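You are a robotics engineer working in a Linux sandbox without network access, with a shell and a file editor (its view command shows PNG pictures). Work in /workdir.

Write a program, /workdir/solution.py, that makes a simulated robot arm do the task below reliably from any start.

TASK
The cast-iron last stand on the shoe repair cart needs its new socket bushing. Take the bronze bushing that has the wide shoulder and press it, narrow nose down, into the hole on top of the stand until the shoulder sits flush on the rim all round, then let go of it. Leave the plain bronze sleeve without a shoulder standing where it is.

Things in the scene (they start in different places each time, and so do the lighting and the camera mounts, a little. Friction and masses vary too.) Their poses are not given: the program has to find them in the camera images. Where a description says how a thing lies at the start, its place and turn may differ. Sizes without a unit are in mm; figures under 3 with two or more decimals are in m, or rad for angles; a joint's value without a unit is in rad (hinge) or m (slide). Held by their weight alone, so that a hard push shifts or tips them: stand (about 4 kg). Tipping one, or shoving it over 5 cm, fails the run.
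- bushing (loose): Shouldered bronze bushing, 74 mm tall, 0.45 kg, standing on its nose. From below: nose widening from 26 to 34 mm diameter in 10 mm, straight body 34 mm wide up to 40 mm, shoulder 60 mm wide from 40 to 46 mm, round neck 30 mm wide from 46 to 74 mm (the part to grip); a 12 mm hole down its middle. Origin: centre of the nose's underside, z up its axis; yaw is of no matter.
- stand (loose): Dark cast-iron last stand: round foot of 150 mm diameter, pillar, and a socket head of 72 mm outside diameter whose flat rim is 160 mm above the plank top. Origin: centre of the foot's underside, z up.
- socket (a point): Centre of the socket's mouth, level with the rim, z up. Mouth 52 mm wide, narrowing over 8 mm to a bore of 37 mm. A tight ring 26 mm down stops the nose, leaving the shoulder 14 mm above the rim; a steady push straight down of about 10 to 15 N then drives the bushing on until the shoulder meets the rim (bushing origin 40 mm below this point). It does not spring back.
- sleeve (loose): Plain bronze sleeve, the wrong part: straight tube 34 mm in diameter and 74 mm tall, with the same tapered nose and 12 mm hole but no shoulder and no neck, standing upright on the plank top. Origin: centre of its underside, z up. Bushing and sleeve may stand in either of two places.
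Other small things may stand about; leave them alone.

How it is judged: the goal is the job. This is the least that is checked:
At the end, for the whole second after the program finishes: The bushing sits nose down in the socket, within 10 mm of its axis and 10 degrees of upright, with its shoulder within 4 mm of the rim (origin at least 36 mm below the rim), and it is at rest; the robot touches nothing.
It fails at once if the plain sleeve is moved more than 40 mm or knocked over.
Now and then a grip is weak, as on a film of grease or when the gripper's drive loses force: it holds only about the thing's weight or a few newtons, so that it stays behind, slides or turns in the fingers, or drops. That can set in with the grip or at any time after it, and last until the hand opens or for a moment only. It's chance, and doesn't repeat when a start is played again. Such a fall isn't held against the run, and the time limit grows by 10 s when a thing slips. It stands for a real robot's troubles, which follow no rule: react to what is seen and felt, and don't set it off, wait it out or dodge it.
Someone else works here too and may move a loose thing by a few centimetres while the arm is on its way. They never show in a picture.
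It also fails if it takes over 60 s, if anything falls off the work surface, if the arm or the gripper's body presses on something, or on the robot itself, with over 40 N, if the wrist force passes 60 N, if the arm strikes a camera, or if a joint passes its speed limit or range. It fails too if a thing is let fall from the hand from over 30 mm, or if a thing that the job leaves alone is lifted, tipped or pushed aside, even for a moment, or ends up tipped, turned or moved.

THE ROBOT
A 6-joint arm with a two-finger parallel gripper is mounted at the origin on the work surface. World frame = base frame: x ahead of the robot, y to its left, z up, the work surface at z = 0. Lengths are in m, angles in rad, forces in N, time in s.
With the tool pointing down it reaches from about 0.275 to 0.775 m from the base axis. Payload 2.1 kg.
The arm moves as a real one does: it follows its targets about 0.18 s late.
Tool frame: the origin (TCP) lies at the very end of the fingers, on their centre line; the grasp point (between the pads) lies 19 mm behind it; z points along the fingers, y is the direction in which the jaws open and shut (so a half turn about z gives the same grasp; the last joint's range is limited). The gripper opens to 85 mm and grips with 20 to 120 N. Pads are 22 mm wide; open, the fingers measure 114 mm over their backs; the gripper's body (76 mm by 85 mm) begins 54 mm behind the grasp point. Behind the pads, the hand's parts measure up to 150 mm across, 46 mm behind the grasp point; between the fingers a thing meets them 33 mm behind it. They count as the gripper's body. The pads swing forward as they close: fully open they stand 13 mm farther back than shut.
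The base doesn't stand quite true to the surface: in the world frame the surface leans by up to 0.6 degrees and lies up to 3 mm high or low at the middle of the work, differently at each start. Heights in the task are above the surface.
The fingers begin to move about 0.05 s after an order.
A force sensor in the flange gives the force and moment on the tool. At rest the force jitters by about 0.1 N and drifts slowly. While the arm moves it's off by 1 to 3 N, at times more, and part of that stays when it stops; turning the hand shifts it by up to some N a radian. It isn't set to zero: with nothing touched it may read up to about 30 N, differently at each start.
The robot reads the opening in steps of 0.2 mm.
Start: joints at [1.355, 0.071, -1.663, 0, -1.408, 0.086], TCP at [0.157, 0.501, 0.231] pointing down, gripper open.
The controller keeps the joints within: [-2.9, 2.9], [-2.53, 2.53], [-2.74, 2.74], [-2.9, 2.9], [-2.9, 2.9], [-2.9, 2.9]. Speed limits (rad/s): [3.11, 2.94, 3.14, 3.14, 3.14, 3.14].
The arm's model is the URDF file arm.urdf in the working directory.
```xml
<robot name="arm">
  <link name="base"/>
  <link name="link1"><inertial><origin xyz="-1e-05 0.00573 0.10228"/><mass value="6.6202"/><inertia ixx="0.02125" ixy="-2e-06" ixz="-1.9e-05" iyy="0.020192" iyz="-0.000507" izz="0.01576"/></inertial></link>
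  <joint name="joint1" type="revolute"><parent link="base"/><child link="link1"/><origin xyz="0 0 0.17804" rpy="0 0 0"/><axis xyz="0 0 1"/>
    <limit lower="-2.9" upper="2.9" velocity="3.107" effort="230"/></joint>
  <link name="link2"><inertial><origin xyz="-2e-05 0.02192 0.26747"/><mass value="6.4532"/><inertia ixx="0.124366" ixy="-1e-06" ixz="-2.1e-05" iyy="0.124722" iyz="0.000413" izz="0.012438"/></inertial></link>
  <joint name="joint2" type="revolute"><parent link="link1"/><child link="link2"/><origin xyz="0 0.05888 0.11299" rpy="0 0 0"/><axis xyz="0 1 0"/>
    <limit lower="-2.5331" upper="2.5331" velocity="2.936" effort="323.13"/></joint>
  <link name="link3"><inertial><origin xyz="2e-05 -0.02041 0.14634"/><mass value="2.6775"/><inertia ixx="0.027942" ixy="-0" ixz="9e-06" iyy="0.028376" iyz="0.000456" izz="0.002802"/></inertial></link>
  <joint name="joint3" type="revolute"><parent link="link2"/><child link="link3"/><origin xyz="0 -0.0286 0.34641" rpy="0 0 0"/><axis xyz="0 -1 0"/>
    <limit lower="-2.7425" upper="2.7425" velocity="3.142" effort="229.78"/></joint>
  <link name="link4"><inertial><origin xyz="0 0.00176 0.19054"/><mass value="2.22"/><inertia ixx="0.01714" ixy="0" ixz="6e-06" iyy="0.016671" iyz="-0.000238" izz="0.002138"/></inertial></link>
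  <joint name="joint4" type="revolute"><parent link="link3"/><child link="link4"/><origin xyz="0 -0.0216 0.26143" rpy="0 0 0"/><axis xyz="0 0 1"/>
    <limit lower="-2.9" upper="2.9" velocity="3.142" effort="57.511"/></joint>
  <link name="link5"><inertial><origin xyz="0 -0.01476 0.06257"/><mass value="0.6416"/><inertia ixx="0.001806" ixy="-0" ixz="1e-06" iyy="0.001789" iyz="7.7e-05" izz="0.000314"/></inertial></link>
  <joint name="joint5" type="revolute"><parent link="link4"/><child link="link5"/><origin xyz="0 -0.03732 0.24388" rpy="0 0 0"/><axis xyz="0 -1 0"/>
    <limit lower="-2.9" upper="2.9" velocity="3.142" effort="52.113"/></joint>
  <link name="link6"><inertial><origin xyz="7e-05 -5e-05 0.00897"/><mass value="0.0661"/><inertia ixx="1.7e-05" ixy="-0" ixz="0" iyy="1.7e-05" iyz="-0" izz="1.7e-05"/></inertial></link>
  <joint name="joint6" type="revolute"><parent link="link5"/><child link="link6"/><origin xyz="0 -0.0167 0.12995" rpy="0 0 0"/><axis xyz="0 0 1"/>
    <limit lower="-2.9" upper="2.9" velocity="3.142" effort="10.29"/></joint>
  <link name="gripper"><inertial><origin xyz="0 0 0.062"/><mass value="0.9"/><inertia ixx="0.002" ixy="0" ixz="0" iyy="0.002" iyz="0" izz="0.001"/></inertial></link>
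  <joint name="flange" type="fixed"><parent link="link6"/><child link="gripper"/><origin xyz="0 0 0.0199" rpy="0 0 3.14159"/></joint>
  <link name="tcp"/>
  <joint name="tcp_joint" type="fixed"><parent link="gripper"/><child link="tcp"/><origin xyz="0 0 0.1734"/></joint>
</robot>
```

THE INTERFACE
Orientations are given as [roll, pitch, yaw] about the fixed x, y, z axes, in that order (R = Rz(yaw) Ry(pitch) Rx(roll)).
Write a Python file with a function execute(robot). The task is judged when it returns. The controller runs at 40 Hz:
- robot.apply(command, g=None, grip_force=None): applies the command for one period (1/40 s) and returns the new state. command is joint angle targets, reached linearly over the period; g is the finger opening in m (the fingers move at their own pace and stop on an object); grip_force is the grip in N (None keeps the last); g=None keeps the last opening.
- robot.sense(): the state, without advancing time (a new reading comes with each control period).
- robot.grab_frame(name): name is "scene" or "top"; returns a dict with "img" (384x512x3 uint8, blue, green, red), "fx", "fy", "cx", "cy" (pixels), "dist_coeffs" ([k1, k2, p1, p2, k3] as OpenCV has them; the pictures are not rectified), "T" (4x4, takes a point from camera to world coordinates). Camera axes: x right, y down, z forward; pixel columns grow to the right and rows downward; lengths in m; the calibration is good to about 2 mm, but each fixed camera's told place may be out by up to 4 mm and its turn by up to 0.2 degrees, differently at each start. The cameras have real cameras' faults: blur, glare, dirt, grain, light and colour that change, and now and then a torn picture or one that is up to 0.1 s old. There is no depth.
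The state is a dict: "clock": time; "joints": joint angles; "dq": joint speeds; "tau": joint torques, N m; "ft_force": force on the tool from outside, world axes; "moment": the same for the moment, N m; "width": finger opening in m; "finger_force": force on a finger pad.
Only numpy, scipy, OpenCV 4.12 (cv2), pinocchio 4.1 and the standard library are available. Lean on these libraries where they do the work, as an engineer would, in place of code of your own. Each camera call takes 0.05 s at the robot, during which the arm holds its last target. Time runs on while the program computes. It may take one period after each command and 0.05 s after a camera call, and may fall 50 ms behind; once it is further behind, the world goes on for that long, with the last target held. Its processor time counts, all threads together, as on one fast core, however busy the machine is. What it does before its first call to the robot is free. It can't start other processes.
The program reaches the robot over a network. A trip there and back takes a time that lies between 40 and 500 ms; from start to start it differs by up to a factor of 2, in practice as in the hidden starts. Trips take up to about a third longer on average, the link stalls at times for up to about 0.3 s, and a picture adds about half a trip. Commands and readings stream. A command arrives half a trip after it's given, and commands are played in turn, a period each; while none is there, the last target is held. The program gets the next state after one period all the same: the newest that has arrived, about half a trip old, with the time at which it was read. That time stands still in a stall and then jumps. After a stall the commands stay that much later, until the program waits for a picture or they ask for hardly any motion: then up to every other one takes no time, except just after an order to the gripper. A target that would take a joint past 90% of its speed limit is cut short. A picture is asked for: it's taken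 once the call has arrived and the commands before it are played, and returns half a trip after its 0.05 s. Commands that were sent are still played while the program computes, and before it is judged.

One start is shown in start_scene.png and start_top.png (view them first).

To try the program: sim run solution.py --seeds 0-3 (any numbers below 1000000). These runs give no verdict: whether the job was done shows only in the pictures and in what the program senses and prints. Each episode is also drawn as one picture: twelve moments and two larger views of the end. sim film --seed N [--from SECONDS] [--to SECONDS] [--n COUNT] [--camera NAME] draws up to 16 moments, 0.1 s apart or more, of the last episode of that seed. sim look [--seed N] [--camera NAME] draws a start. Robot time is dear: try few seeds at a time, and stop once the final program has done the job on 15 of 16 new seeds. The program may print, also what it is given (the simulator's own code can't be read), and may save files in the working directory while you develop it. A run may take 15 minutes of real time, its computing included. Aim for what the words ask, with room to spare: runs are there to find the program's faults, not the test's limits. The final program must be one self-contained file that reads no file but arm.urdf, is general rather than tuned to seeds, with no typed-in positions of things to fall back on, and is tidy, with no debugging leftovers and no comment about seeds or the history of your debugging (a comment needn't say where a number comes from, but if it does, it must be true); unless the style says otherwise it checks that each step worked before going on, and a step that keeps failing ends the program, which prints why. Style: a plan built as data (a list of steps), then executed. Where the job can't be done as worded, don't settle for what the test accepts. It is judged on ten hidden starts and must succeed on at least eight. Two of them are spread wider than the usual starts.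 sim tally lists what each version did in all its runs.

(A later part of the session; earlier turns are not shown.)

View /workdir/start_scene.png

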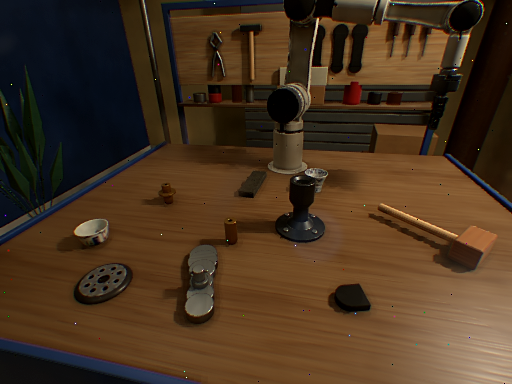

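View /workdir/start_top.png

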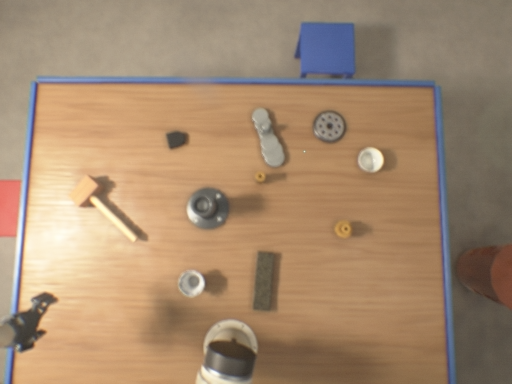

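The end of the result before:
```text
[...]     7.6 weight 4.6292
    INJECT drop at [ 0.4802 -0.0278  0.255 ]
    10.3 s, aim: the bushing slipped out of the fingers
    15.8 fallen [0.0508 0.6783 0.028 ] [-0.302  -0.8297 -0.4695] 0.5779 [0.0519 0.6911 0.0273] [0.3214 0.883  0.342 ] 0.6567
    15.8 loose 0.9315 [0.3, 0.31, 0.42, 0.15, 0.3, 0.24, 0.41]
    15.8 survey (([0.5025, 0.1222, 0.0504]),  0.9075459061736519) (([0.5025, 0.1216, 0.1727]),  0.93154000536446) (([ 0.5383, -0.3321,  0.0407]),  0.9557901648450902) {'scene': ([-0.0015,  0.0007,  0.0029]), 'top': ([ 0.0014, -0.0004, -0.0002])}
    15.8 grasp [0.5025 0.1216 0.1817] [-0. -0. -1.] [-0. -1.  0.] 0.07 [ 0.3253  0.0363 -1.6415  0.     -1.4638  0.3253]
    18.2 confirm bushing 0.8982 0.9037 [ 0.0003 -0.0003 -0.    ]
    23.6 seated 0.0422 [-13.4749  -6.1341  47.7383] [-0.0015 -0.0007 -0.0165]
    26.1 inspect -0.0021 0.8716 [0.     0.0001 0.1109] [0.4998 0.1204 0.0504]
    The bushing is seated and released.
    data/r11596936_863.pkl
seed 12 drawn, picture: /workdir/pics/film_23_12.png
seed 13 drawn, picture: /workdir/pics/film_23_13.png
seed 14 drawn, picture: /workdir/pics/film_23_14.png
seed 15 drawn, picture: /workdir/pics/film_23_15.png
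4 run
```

View /workdir/pics/film_23_12.png

```bash
cd /workdir; cat > tr.py <<'E'
import pickle,sys,numpy as np,dev
L=pickle.load(open(sys.argv[1],'rb')); a,b,n=float(sys.argv[2]),float(sys.argv[3]),int(sys.argv[4]); F=None
for i,(tag,q,s) in enumerate(L['st']):
    if a<=s['clock']<=b and i%n==0:
        if F is None: F=s['ft_force'];M=s['moment']
        c=dev.tool_pose(q).translation*1e3;m=dev.tool_pose(s['joints']).translation*1e3
        print(tag,'%.2f'%s['clock'],c.round(1),(m-c).round(1),(s['ft_force']-F).round(1),(s['moment']-M).round(2),round(s['width']*1e3,1),round(s['finger_force'],1))
E
python3 tr.py data/r11610071_1455.pkl 6 8.5 2; echo; python3 tr.py data/r11596936_863.pkl 18.3 24.5 5; sim film --seed 15 --from 9.2 --to 10.7 --n 16
```

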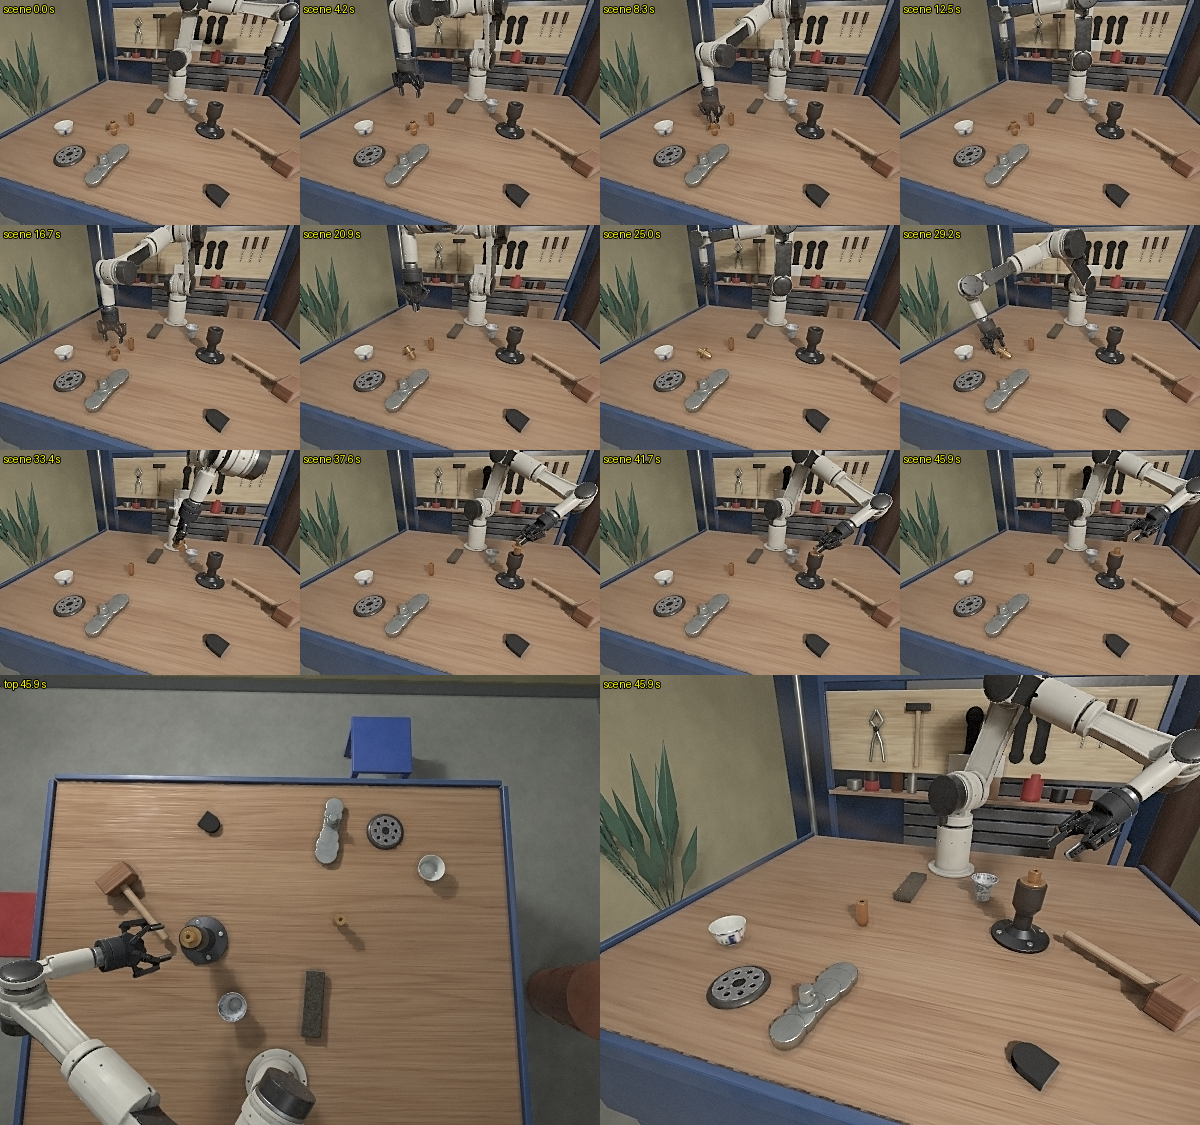

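```text
take 6.00 [ 594.2 -238.1   53.4] [-0.  -0.  22.4] [0. 0. 0.] [0. 0. 0.] 70.0 0.0
take 6.05 [ 594.2 -238.1   52.3] [-0.2  0.1 19.2] [0.6 0.5 0.1] [ 0.01  0.03 -0.03] 70.0 0.0
take 6.11 [ 594.2 -238.1   51.9] [-0.3  0.1 15.2] [ 0.7 -0.3  0.8] [ 0.02  0.02 -0.02] 70.0 0.0
take 6.17 [ 594.2 -238.1   51.8] [-0.2  0.1 11.3] [-0.1  0.3  0.5] [ 0.02 -0.01  0.  ] 70.0 0.0
take 6.22 [ 594.2 -238.1   51.8] [-0.2  0.   8.2] [0.2 0.2 0.5] [ 0.03  0.01 -0.02] 70.0 0.0
take 6.27 [ 594.2 -238.1   51.8] [-0.2  0.1  5.5] [0.  0.5 0.1] [ 0.02  0.01 -0.  ] 70.0 0.0
take 6.32 [ 594.2 -238.1   51.8] [-0.2  0.1  3.4] [ 0.3  0.  -0.3] [ 0.01  0.02 -0.02] 70.0 0.0
take 6.37 [ 594.2 -238.1   51.8] [-0.2  0.1  1.9] [ 0.6 -0.1 -0. ] [ 0.03  0.03 -0.02] 70.0 0.0
take 6.42 [ 594.2 -238.1   51.8] [-0.2  0.   1. ] [ 0.8 -0.  -0.1] [ 0.02  0.02 -0.02] 70.0 0.0
take 6.44 [ 594.2 -238.1   51.8] [-0.1  0.   0.8] [ 0.5 -0.3 -0.1] [ 0.03  0.03 -0.02] 70.0 0.0
take 6.48 [ 594.2 -238.1   51.8] [-0.  -0.   0.6] [0.8 0.1 0.5] [ 0.02  0.02 -0.02] 70.0 0.0
take 6.56 [ 594.2 -238.1   51.8] [ 0.1 -0.   0.5] [ 0.3 -0.2  0.3] [ 0.04  0.01 -0.01] 70.0 0.0
take 6.61 [ 594.2 -238.1   51.8] [ 0.1 -0.1  0.5] [0.5 0.1 0.2] [ 0.03  0.01 -0.02] 70.0 0.0
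take 6.67 [ 594.2 -238.1   51.8] [ 0.2 -0.1  0.4] [ 0.7 -0.2  0.2] [ 0.03  0.   -0.02] 68.6 0.0
take 6.71 [ 594.2 -238.1   51.8] [ 0.1 -0.1  0.4] [ 0.4 -0.2  0.5] [ 0.04  0.02 -0.02] 63.0 0.0
take 6.77 [ 594.2 -238.1   51.8] [ 0.1 -0.1  0.3] [ 0.5 -0.   0.7] [ 0.03  0.01 -0.01] 54.4 0.0
take 6.82 [ 594.2 -238.1   51.8] [ 0.1 -0.   0.2] [ 0.7 -0.2  0.3] [ 0.03  0.02 -0.02] 47.0 0.0
take 6.86 [ 594.2 -238.1   51.8] [ 0.1 -0.   0.2] [0.5 0.  0.5] [ 0.03  0.02 -0.02] 40.6 0.0
take 6.92 [ 594.2 -238.1   51.8] [ 0.1 -0.3  0.2] [ 1.  -1.4  2.7] [-0.43  0.01 -0.03] 31.8 1.2
take 6.97 [ 594.2 -238.1   51.8] [ 0.2 -0.3  0.3] [-0.1  3.4 15.9] [ 0.93  0.21 -0.01] 28.0 69.2
lift 7.01 [ 594.2 -238.1   51.9] [ 0.2 -0.3  0.2] [-0.1  3.3 12.8] [ 0.89  0.21 -0.01] 28.0 68.9
lift 7.03 [ 594.2 -238.1   52.8] [ 0.2 -0.3 -0.7] [-0.1  3.3 13. ] [ 0.83  0.21 -0.01] 28.0 68.9
lift 7.12 [ 594.2 -238.1   54.5] [ 0.2 -0.3 -2.4] [ 0.1  3.2 12.9] [ 0.85  0.21 -0.01] 28.0 68.9
lift 7.17 [ 594.2 -238.1   56.8] [ 0.1 -0.4 -4.8] [ 0.2 -0.4  1.6] [-0.23  0.05 -0.03] 28.0 69.3
lift 7.22 [ 594.2 -238.1   59. ] [ 0.1 -0.4 -7. ] [ 0.7 -0.4  0.9] [-0.25  0.02 -0.02] 28.0 67.6
lift 7.27 [ 594.2 -238.1   60.8] [ 0.1 -0.4 -8.8] [ 0.5 -0.1  1.5] [-0.11 -0.04 -0.02] 28.9 36.8
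lift 7.28 [ 594.2 -238.1   61.6] [ 0.1 -0.4 -9.7] [ 0.9 -0.2  0.5] [-0.15 -0.07 -0.01] 28.9 36.6
lift 7.33 [ 594.2 -238.1   61.8] [ 0.1 -0.4 -9.9] [ 0.9 -0.3  0.4] [-0.15 -0.07 -0.01] 28.9 34.7
lift 7.41 [ 594.2 -238.1   61.8] [-0.6 -0.1 -9.7] [ 1.2 -0.3 -2.4] [-0.1  -0.05 -0.01] 28.9 34.1
lift 7.47 [ 594.2 -238.1   61.8] [-1.3  0.1 -8.7] [ 0.6 -0.5 -2.9] [-0.07 -0.03 -0.01] 28.9 33.0
lift 7.52 [ 594.2 -238.1   61.8] [-1.3  0.2 -6.9] [ 0.7 -0.  -2.6] [-0.06 -0.01 -0.01] 28.9 31.2
lift 7.54 [ 594.2 -238.1   61.8] [-1.2  0.2 -5.9] [ 0.7  0.2 -2.7] [ 0.02  0.   -0.01] 28.9 30.1
lift 7.60 [ 594.2 -238.1   61.8] [-0.7  0.1 -3.4] [ 0.4  0.6 -1.5] [ 0.08  0.05 -0.  ] 28.9 27.5
lift 7.67 [ 594.2 -238.1   61.8] [-0.3 -0.1 -1.4] [-0.1  0.5 -2.2] [ 0.12  0.06 -0.  ] 28.9 25.5
lift 7.72 [ 594.2 -238.1   61.8] [-0.1 -0.1 -0.7] [-0.1  0.7 -2.3] [0.09 0.04 0.  ] 28.7 27.8
lift 7.74 [ 594.2 -238.1   61.8] [-0.1 -0.1 -0.5] [-0.3  0.2 -2.6] [ 0.08  0.03 -0.  ] 28.5 31.5
lift 7.82 [ 594.2 -238.1   61.8] [-0.2 -0.1 -0.4] [ 0.1  0.6 -2.7] [ 0.04  0.01 -0.01] 28.5 34.1
lift 7.87 [ 594.2 -238.1   61.8] [-0.2 -0.1 -0.4] [ 0.2  0.4 -2.9] [ 0.04  0.01 -0.01] 28.5 34.1
lift 7.92 [ 594.2 -238.1   62.5] [-0.2 -0.1 -1.1] [-0.1  0.2 -2.8] [ 0.04  0.02 -0.01] 28.5 34.1
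lift 7.97 [ 594.3 -238.1   65. ] [-0.2 -0.1 -3.5] [ 0.2  0.3 -3. ] [ 0.04  0.03 -0.01] 28.5 34.1
lift 8.02 [ 594.3 -238.1   69.8] [-0.2 -0.1 -8.3] [ 0.2  0.2 -3. ] [ 0.06  0.04 -0.01] 28.5 34.1
lift 8.07 [ 594.3 -238.1   77.4] [ -0.2  -0.1 -15.9] [ 0.2  0.2 -2.9] [ 0.06  0.03 -0.01] 28.5 34.1
lift 8.12 [ 594.2 -238.1   87.9] [ -0.2  -0.1 -26.2] [ 0.2  0.2 -2.9] [ 0.03  0.03 -0.  ] 28.5 34.1
lift 8.17 [ 594.3 -238.1  101. ] [ -0.4  -0.  -38.8] [ 0.5  0.5 -3.3] [ 0.02  0.   -0.02] 28.4 34.1
lift 8.21 [ 594.3 -238.1  116.3] [ -0.5   0.  -52.9] [ 0.5  0.8 -4. ] [-0.02  0.02 -0.01] 28.4 34.1
lift 8.24 [ 594.3 -238.1  133.4] [ -0.7   0.1 -68.3] [ 0.7  0.7 -4.1] [-0.   -0.02 -0.  ] 28.2 34.1
lift 8.30 [ 594.3 -238.1  151.6] [ -0.9   0.1 -81.1] [ 0.3 -0.3 -4.2] [ 0.06 -0.03 -0.01] 27.7 34.1
lift 8.36 [ 594.3 -238.1  170.2] [ -0.8   0.1 -90.9] [ 0.3  0.1 -1.2] [-0.    0.02 -0.01] 23.6 0.0
lift 8.41 [ 594.3 -238.1  188.3] [ -0.5   0.  -98.5] [ 0.6  0.1 -0.5] [-0.01  0.02 -0.  ] 15.5 0.0
stand clear 8.47 [ 594.3 -238.1  188.3] [  0.   -0.2 -83.6] [ 0.7  0.9 -0.8] [-0.02  0.02 -0.02] 6.1 0.0

take 18.33 [502.5 121.6 226.7] [0.  0.  0.1] [0. 0. 0.] [0. 0. 0.] 70.0 0.0
take 18.48 [502.5 121.6 226.2] [0.  0.  0.6] [-0.1  0.3  0.3] [-0.01 -0.   -0.  ] 70.0 0.0
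take 18.61 [502.5 121.6 222.1] [0.  0.  4.7] [-0.1  0.2 -0. ] [-0.01 -0.01 -0.  ] 70.0 0.0
take 18.73 [502.5 121.6 213.3] [ 0.1  0.  12.8] [-0.2  0.1  0.4] [-0.   -0.01 -0.  ] 70.0 0.0
take 18.86 [502.5 121.6 201.9] [ 0.2  0.1 20.7] [-0.3 -0.1  0.6] [-0.   -0.   -0.01] 70.0 0.0
take 18.98 [502.5 121.6 191.2] [ 0.1  0.  24.2] [-0.6 -0.7  0.3] [-0.02  0.    0.  ] 70.0 0.0
take 19.09 [502.5 121.6 184.2] [ 0.   0.  22.3] [ 0.1 -0.  -0.6] [-0.   -0.   -0.01] 70.0 0.0
take 19.23 [502.5 121.6 181.8] [-0.2 -0.  13.2] [-0.9 -0.4 -0.5] [-0.01 -0.01  0.01] 70.0 0.0
take 19.36 [502.5 121.6 181.7] [-0.2 -0.1  4.8] [-0.1  0.7 -0.2] [-0.01  0.   -0.01] 70.0 0.0
take 19.48 [502.5 121.6 181.7] [-0.1 -0.   1.3] [ 0.2  0.1 -0.5] [-0.02 -0.   -0.  ] 70.0 0.0
take 19.61 [502.5 121.6 181.7] [0.1 0.  0.5] [-0.3  0.1 -0.3] [-0.01 -0.    0.  ] 70.0 0.0
take 19.71 [502.5 121.6 181.7] [0.1 0.  0.4] [ 0.1  0.  -0. ] [-0.01 -0.01  0.01] 69.5 0.0
take 19.85 [502.5 121.6 181.7] [0.1 0.  0.2] [-0.1  0.2 -0.1] [-0.02 -0.01 -0.  ] 49.5 0.0
take 19.98 [502.5 121.6 181.7] [ 0.2 -0.3  0.2] [-2.2 -1.7  8.1] [-0.84  0.33 -0.04] 29.4 14.8
press 20.11 [502.5 121.6 181.7] [ 0.3 -0.7  0.2] [-1.6 -0.9  7.9] [-0.17  0.37  0.  ] 27.9 68.7
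press 20.23 [502.5 121.6 181.7] [ 0.3 -0.7  0.2] [-1.7 -1.1  7.8] [-0.18  0.36  0.  ] 27.9 68.7
press 20.35 [502.5 121.6 181.7] [ 0.3 -0.7  0.3] [-1.8 -1.1  8. ] [-0.19  0.36 -0.01] 27.9 68.7
press 20.46 [502.5 121.6 181.7] [ 0.3 -0.7  0.2] [-1.7 -1.1  7.7] [-0.22  0.36 -0.  ] 27.9 68.7
press 20.60 [502.5 121.6 181.7] [ 0.3 -0.7  0.2] [-1.3 -1.2  8.1] [-0.22  0.37 -0.  ] 27.9 68.7
press 20.73 [502.5 121.6 181.7] [ 0.3 -0.7  0.3] [-1.7 -1.1  7.8] [-0.22  0.38 -0.  ] 27.9 68.7
press 20.84 [502.5 121.6 181.7] [ 0.3 -0.7  0.2] [-1.5 -1.5  7.8] [-0.23  0.36 -0.01] 27.9 68.7
press 20.98 [502.5 121.6 181.7] [ 0.3 -0.7  0.3] [-1.4 -1.4  7.8] [-0.23  0.37 -0.01] 27.9 68.7
press 21.09 [502.5 121.6 181.7] [ 0.3 -0.7  0.2] [-1.5 -1.5  7.8] [-0.24  0.36 -0.  ] 27.9 68.7
press 21.23 [502.5 121.6 181.5] [ 0.3 -0.7  0.4] [-1.7 -1.5  7.6] [-0.24  0.37 -0.01] 27.9 68.7
press 21.35 [502.5 121.6 180.5] [ 0.3 -0.7  1.4] [-1.6 -1.5  8. ] [-0.23  0.36 -0.01] 27.9 68.7
press 21.48 [502.5 121.6 179.5] [ 0.3 -0.7  2.4] [-1.6 -1.7  8. ] [-0.23  0.36 -0.01] 27.9 68.7
press 21.61 [502.5 121.6 178.5] [ 0.4 -0.7  3.3] [-2.5 -2.6 10. ] [-0.48  0.51 -0.  ] 27.9 68.9
press 21.73 [502.4 121.6 177.5] [ 0.5 -0.7  3.6] [-2.8 -2.7 10.3] [-0.5   0.57  0.  ] 27.9 69.0
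press 21.86 [502.4 121.5 176.5] [ 0.5 -0.6  3.7] [-2.7 -2.2 10.4] [-0.49  0.57  0.  ] 27.9 69.0
press 21.98 [502.3 121.5 175.5] [ 0.6 -0.6  3.7] [-3.  -2.2 10.7] [-0.37  0.57  0.  ] 27.9 69.0
press 22.09 [502.3 121.5 174.5] [ 0.6 -0.6  3.9] [-2.9 -2.2 10.9] [-0.33  0.55 -0.  ] 27.9 69.0
press 22.22 [502.2 121.4 173.5] [ 0.6 -0.6  4.1] [-3.2 -2.4 10.7] [-0.31  0.54  0.01] 27.9 69.0
press 22.34 [502.2 121.4 172.5] [ 0.6 -0.6  4.1] [-2.4 -2.2 11. ] [-0.31  0.55 -0.01] 27.9 69.0
press 22.48 [502.2 121.4 171.5] [ 0.7 -0.5  4. ] [-2.7 -1.5 11.2] [-0.27  0.51  0.01] 27.9 69.0
press 22.61 [502.1 121.4 170.5] [ 0.7 -0.6  4. ] [-2.4 -1.8 10.8] [-0.24  0.5   0.01] 27.9 69.0
press 22.73 [502.1 121.4 169.5] [ 0.7 -0.6  4. ] [-2.8 -2.  10.7] [-0.24  0.48  0.02] 27.9 69.0
press 22.86 [502.  121.4 168.5] [ 0.7 -0.6  4. ] [-2.9 -1.7 11.1] [-0.23  0.46  0.02] 27.9 69.0
press 22.98 [502.  121.3 167.5] [ 0.7 -0.6  4.1] [-2.2 -1.6 11.3] [-0.23  0.45  0.  ] 27.9 69.0
press 23.11 [502.  121.3 166.5] [ 0.7 -0.6  4.1] [-3.  -2.8 16.8] [-0.34  0.58  0.01] 27.9 69.6
press 23.23 [501.9 121.3 165.5] [ 0.9 -0.6  5. ] [-6.  -4.1 24.5] [-0.49  1.11  0.05] 27.9 70.4
press 23.35 [501.7 121.2 165.3] [ 1.2 -0.5  5.2] [-9.  -4.9 32.1] [-0.51  1.62  0.1 ] 27.9 71.2
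press 23.48 [501.4 121.  165.3] [ 1.6 -0.5  5. ] [-11.9  -6.   41.6] [-0.48  2.16  0.12] 27.9 72.2
release 23.61 [501.  120.9 165.3] [ 2.  -0.4  4.9] [-13.5  -5.8  48.4] [-0.38  2.5   0.12] 27.9 72.9
release 23.73 [502.  120.7 167.7] [ 1.  -0.2  2.5] [-13.1  -5.5  48.5] [-0.28  2.33  0.12] 27.9 72.9
release 23.86 [503.  120.5 170.2] [-0. -0.  0.] [-10.7  -4.1  44. ] [-0.12  1.94  0.09] 27.9 72.5
release 23.98 [503.  120.5 170.2] [-0.  -0.1  0.1] [-7.8 -1.3 26.6] [0.3  1.45 0.09] 27.9 70.5
release 24.10 [503.  120.5 170.2] [-0.1 -0.3 -0.6] [-0.2  0.2 -0.5] [-0.02  0.02  0.  ] 36.3 0.0
release 24.23 [503.  120.5 170.2] [-0.3 -0.4 -1. ] [-0.4  0.4 -0.1] [-0.03 -0.    0.01] 55.9 0.0
release 24.34 [503.  120.5 170.2] [-0.1 -0.2 -0.6] [-0.6  0.5  0.1] [-0.02 -0.01  0.02] 69.6 0.0
release 24.48 [503.  120.5 175.8] [-0.1 -0.1 -5.9] [-0.4  0.4 -0. ] [-0.02 -0.01  0.01] 70.0 0.0
picture: /workdir/pics/part_0_15.png
```

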